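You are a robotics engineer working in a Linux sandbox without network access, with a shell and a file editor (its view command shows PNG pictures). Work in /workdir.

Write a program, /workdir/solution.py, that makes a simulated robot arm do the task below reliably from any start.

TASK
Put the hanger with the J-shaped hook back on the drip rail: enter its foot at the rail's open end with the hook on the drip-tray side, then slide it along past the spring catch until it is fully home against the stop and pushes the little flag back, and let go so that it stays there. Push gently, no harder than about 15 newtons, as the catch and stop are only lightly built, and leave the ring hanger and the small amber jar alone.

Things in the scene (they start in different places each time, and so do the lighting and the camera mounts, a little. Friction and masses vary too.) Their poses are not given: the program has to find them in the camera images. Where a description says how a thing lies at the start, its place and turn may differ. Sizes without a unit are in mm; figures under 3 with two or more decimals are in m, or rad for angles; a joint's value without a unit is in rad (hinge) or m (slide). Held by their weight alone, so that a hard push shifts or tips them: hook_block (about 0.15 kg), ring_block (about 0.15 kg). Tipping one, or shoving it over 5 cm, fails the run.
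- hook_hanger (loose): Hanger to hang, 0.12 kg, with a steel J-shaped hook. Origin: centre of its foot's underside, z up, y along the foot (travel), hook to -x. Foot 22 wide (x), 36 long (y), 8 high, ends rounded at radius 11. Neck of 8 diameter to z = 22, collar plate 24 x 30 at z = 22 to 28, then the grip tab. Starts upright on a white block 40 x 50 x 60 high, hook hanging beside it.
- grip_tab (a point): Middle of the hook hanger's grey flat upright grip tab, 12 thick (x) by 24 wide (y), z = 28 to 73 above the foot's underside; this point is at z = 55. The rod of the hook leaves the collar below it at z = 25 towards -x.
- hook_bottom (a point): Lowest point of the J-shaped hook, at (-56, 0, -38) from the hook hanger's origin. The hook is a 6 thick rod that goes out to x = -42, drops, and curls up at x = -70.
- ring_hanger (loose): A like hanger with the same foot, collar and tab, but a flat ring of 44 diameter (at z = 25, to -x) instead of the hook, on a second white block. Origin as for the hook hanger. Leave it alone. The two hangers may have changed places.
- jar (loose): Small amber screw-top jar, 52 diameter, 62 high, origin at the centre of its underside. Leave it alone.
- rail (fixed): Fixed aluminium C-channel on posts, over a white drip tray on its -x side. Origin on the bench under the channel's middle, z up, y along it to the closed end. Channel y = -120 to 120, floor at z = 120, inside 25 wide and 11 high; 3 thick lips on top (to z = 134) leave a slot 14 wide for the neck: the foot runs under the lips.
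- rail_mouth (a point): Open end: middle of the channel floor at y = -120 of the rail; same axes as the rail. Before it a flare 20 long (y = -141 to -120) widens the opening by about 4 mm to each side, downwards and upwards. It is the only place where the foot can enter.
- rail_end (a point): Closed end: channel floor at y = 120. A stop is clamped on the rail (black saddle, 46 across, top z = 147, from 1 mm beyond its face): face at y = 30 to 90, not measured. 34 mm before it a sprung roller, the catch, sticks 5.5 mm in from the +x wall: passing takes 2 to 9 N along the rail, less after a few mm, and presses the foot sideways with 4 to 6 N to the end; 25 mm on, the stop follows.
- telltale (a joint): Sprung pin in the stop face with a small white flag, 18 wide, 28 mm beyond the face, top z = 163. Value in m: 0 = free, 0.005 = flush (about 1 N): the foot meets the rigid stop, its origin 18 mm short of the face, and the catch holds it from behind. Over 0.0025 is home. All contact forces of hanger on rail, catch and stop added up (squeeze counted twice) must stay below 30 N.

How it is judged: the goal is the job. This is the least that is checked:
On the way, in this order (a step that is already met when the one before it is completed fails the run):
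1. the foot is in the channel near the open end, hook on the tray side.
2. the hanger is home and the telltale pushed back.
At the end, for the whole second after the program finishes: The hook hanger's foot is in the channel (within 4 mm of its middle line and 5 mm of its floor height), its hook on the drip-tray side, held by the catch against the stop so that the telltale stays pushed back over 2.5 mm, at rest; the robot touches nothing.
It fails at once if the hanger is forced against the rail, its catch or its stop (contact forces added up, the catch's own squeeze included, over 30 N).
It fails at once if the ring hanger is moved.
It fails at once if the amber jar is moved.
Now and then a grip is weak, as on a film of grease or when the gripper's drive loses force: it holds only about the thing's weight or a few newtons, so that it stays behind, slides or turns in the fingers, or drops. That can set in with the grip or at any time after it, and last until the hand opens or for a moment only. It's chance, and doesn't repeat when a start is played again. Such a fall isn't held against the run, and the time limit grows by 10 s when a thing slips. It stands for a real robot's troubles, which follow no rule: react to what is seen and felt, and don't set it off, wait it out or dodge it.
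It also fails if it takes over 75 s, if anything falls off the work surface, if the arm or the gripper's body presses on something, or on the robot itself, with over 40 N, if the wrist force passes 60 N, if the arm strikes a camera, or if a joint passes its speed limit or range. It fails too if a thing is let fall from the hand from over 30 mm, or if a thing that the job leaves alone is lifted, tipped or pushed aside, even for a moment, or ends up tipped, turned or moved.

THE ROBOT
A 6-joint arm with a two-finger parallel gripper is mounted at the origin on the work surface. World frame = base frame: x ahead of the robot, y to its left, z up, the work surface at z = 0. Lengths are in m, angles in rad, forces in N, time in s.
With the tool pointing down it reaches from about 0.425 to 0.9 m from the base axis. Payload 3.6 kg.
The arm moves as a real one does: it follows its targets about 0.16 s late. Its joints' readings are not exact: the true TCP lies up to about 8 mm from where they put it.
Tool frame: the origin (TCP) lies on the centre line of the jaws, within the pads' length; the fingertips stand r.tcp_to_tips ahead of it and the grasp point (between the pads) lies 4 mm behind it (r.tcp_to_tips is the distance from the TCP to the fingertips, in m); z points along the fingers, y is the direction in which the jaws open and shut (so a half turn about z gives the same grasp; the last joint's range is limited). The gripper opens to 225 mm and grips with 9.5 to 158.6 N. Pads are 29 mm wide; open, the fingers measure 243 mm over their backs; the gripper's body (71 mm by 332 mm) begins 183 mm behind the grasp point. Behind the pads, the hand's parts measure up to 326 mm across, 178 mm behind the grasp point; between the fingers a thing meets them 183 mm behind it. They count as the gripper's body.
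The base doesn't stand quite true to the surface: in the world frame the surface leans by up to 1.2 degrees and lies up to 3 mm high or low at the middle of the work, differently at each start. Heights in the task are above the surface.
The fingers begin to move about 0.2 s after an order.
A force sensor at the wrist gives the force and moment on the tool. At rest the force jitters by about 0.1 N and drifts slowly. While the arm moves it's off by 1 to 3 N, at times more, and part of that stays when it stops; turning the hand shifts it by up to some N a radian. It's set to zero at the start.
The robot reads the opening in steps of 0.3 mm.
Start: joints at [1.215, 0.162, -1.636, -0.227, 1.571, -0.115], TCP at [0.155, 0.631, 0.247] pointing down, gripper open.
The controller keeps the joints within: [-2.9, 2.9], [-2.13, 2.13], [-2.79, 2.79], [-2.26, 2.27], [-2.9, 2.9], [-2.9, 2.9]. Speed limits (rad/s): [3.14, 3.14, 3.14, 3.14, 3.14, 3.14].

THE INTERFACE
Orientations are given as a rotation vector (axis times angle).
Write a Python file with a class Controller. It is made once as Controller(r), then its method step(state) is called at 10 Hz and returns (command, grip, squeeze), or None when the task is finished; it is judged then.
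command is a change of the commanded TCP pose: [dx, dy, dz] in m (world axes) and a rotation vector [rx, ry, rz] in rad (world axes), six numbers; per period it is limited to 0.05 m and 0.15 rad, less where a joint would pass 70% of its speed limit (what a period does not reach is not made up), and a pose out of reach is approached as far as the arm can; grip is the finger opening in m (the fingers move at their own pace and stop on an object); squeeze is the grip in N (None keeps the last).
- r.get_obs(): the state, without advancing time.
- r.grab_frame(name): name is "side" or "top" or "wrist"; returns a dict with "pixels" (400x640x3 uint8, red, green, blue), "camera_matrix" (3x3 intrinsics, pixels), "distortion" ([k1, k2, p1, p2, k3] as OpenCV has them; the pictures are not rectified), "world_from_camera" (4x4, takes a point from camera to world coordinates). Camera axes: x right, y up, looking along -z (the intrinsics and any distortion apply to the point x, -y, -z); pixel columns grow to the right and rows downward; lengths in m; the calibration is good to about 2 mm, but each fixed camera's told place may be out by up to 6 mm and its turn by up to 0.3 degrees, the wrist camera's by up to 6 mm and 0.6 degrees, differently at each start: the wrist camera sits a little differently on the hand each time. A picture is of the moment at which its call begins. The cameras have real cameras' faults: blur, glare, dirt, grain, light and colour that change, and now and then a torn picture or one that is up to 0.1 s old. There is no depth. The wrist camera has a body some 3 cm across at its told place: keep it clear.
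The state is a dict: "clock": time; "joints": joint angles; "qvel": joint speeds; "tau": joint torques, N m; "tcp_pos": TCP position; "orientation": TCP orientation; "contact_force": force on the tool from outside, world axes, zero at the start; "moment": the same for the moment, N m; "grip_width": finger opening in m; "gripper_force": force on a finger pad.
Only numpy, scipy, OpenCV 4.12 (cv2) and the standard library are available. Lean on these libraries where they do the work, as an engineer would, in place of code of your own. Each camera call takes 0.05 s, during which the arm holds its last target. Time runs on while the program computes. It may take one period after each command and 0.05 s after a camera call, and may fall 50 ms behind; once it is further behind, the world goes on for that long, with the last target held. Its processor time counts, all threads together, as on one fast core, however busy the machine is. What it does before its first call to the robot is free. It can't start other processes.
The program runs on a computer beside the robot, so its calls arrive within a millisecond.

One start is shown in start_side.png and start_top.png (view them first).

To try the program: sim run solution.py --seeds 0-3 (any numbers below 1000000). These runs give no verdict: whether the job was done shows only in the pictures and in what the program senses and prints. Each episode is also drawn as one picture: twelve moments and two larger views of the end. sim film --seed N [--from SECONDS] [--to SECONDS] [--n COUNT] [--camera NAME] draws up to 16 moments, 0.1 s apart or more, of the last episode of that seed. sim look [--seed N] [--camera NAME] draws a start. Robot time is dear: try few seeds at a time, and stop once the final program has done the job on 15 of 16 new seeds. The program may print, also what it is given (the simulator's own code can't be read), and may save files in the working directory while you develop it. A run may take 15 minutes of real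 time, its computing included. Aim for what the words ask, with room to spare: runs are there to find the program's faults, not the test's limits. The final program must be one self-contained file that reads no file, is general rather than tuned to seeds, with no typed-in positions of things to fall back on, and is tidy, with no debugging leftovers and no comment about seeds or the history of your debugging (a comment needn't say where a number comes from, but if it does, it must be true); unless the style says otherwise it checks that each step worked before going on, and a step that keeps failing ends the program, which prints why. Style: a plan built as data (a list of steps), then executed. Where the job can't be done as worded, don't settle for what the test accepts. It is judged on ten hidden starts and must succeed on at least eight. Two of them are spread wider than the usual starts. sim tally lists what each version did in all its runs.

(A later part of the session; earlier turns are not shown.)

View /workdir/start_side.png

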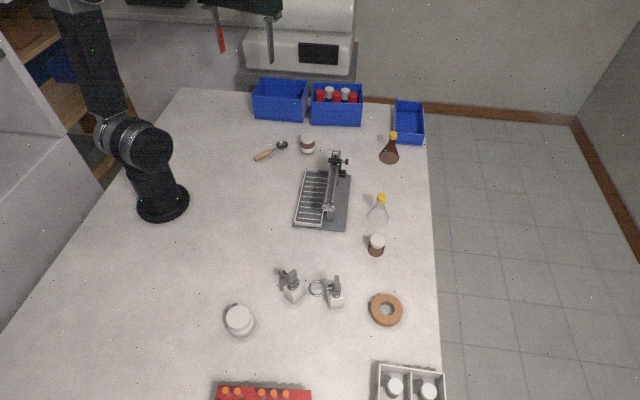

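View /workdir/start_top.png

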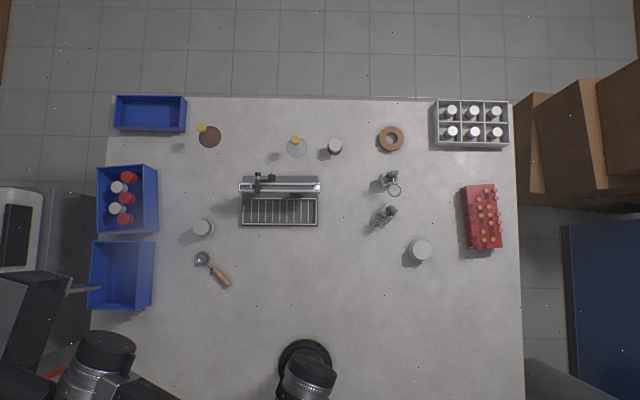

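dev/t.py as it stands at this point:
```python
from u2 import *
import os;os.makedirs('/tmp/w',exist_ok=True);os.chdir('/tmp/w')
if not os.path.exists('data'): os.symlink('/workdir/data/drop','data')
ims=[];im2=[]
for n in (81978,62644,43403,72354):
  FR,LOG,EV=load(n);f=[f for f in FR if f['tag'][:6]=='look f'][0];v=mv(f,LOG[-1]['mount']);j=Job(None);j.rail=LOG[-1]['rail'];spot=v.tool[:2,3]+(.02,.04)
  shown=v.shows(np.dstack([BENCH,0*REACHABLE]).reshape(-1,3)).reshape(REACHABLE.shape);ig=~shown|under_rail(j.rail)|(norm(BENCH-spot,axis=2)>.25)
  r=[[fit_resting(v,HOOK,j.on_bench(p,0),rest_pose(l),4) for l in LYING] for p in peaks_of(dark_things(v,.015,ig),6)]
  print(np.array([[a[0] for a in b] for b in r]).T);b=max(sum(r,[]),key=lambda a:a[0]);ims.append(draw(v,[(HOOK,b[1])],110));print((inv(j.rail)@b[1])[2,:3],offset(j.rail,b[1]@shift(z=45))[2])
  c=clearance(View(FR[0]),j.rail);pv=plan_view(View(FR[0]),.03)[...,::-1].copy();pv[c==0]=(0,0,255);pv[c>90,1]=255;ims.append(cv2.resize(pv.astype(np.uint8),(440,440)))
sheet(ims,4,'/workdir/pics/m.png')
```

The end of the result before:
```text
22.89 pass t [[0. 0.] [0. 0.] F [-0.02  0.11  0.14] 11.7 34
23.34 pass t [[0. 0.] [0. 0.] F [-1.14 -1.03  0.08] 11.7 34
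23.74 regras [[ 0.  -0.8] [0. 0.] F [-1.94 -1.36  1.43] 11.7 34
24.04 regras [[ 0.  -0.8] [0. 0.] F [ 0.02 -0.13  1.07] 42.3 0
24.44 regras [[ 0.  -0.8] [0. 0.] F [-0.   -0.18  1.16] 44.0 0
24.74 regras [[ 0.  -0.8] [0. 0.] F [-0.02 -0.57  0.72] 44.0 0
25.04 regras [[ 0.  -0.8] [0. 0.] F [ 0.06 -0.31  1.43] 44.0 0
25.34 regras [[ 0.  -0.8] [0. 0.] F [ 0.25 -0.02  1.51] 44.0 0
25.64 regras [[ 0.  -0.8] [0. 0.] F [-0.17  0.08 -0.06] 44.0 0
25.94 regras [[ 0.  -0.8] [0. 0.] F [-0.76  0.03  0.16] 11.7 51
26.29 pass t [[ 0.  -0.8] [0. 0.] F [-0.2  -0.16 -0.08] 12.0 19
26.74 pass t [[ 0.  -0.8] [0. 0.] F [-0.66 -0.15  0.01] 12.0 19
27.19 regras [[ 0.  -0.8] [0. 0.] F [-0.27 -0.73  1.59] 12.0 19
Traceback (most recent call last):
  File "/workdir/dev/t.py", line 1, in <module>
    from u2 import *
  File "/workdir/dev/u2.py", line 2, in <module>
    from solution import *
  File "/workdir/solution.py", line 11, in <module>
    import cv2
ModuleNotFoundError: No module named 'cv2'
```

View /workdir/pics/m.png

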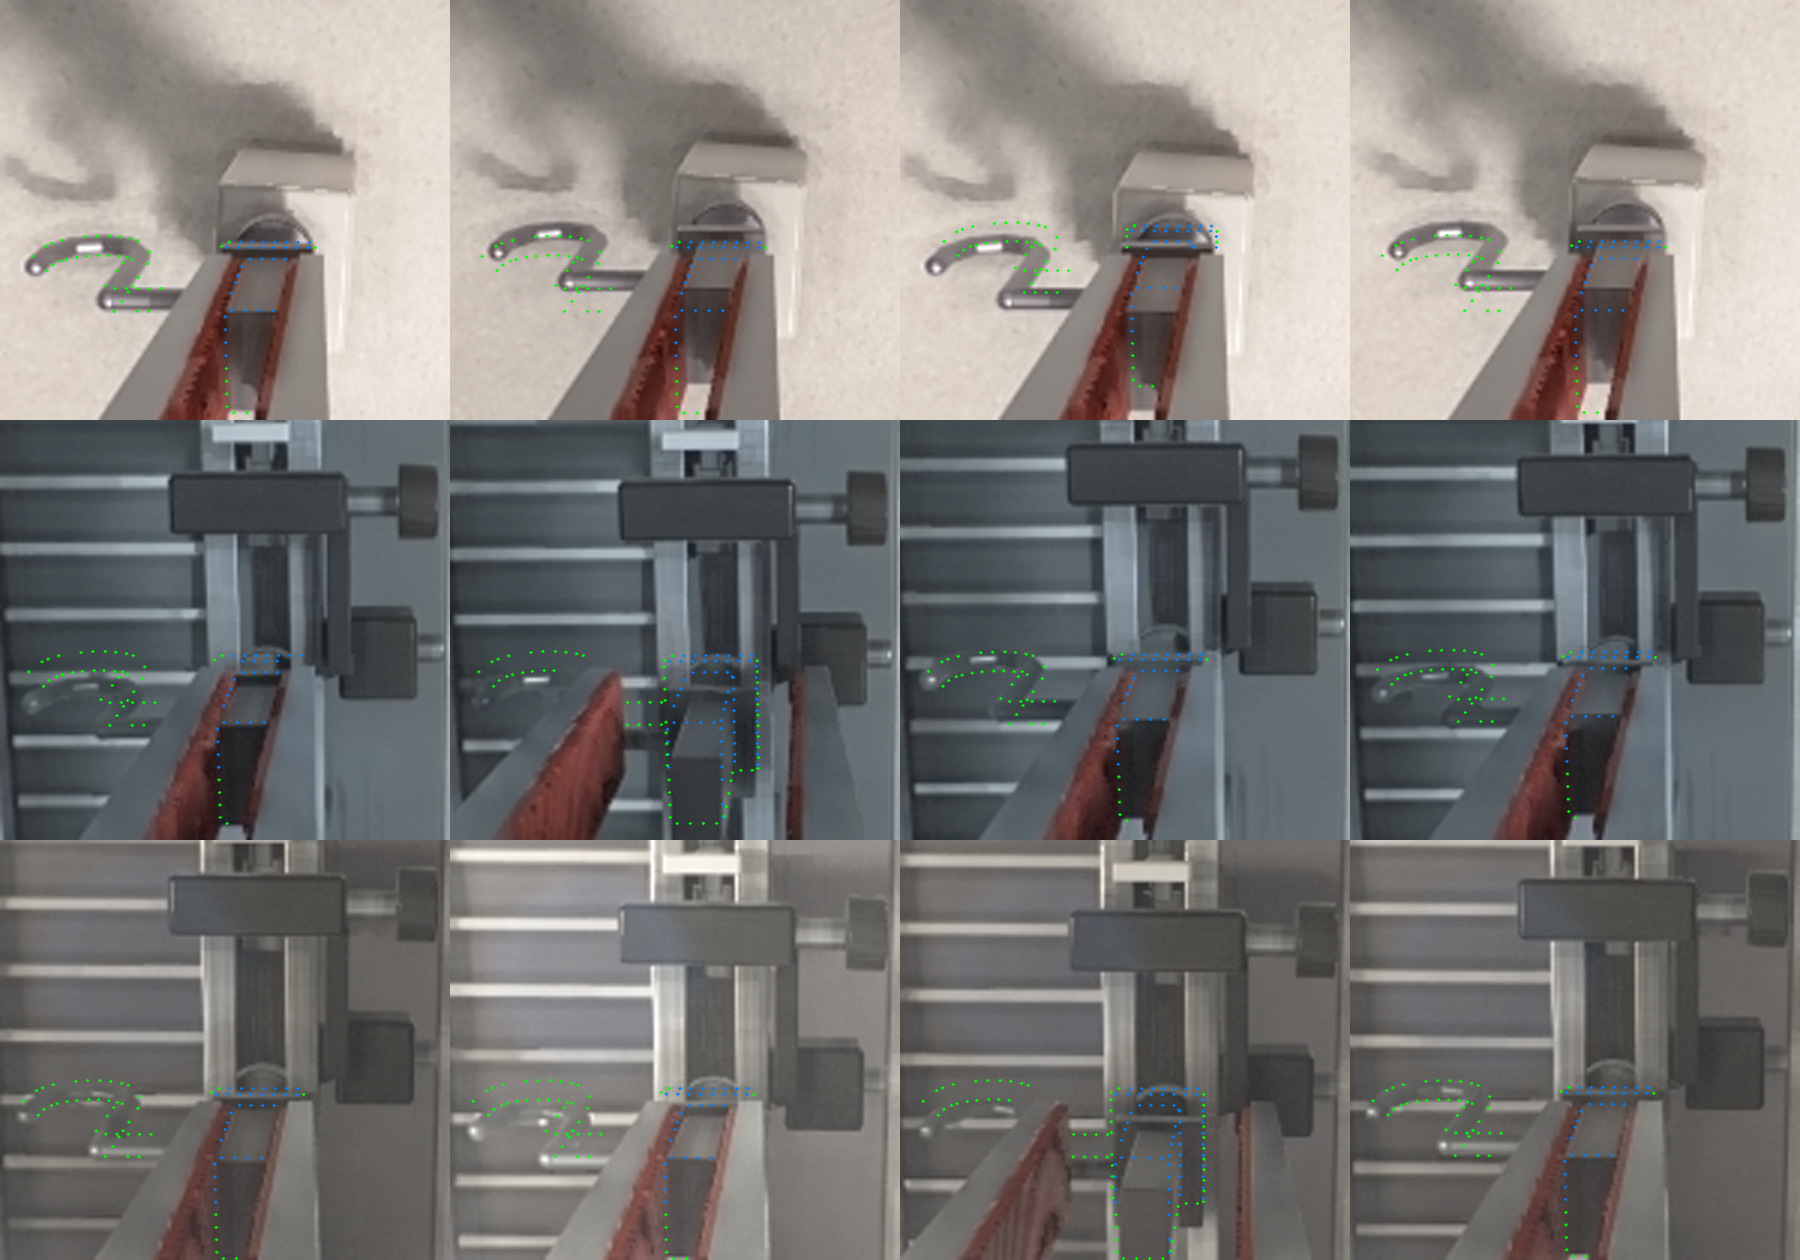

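```bash
cd /workdir; python3 dev/t.py
```

View /workdir/pics/m.png

```text
[[0.18 0.23 0.13 0.2  0.13 0.14]
 [0.12 0.12 0.18 0.11 0.12 0.14]
 [0.18 0.15 0.16 0.17 0.15 0.16]]
[-1.   -0.01 -0.1 ] 10.782697818032187
[[0.16 0.14 0.18 0.13 0.32 0.32]
 [0.16 0.14 0.12 0.14 0.13 0.14]
 [0.16 0.16 0.13 0.14 0.13 0.14]]
[-1.   -0.01 -0.09] 14.587460832816355
[[0.31 0.2  0.17 0.13 0.19 0.16]
 [0.14 0.22 0.14 0.08 0.15 0.1 ]
 [0.1  0.23 0.16 0.07 0.17 0.25]]
[-1.   -0.05 -0.05] 11.766982201983788
[[0.15 0.2  0.17 0.2  0.03 0.16]
 [0.14 0.27 0.25 0.18 0.07 0.16]
 [0.14 0.38 0.4  0.21 0.06 0.15]]
[ 0.04  1.   -0.01] 13.255674881164795
```

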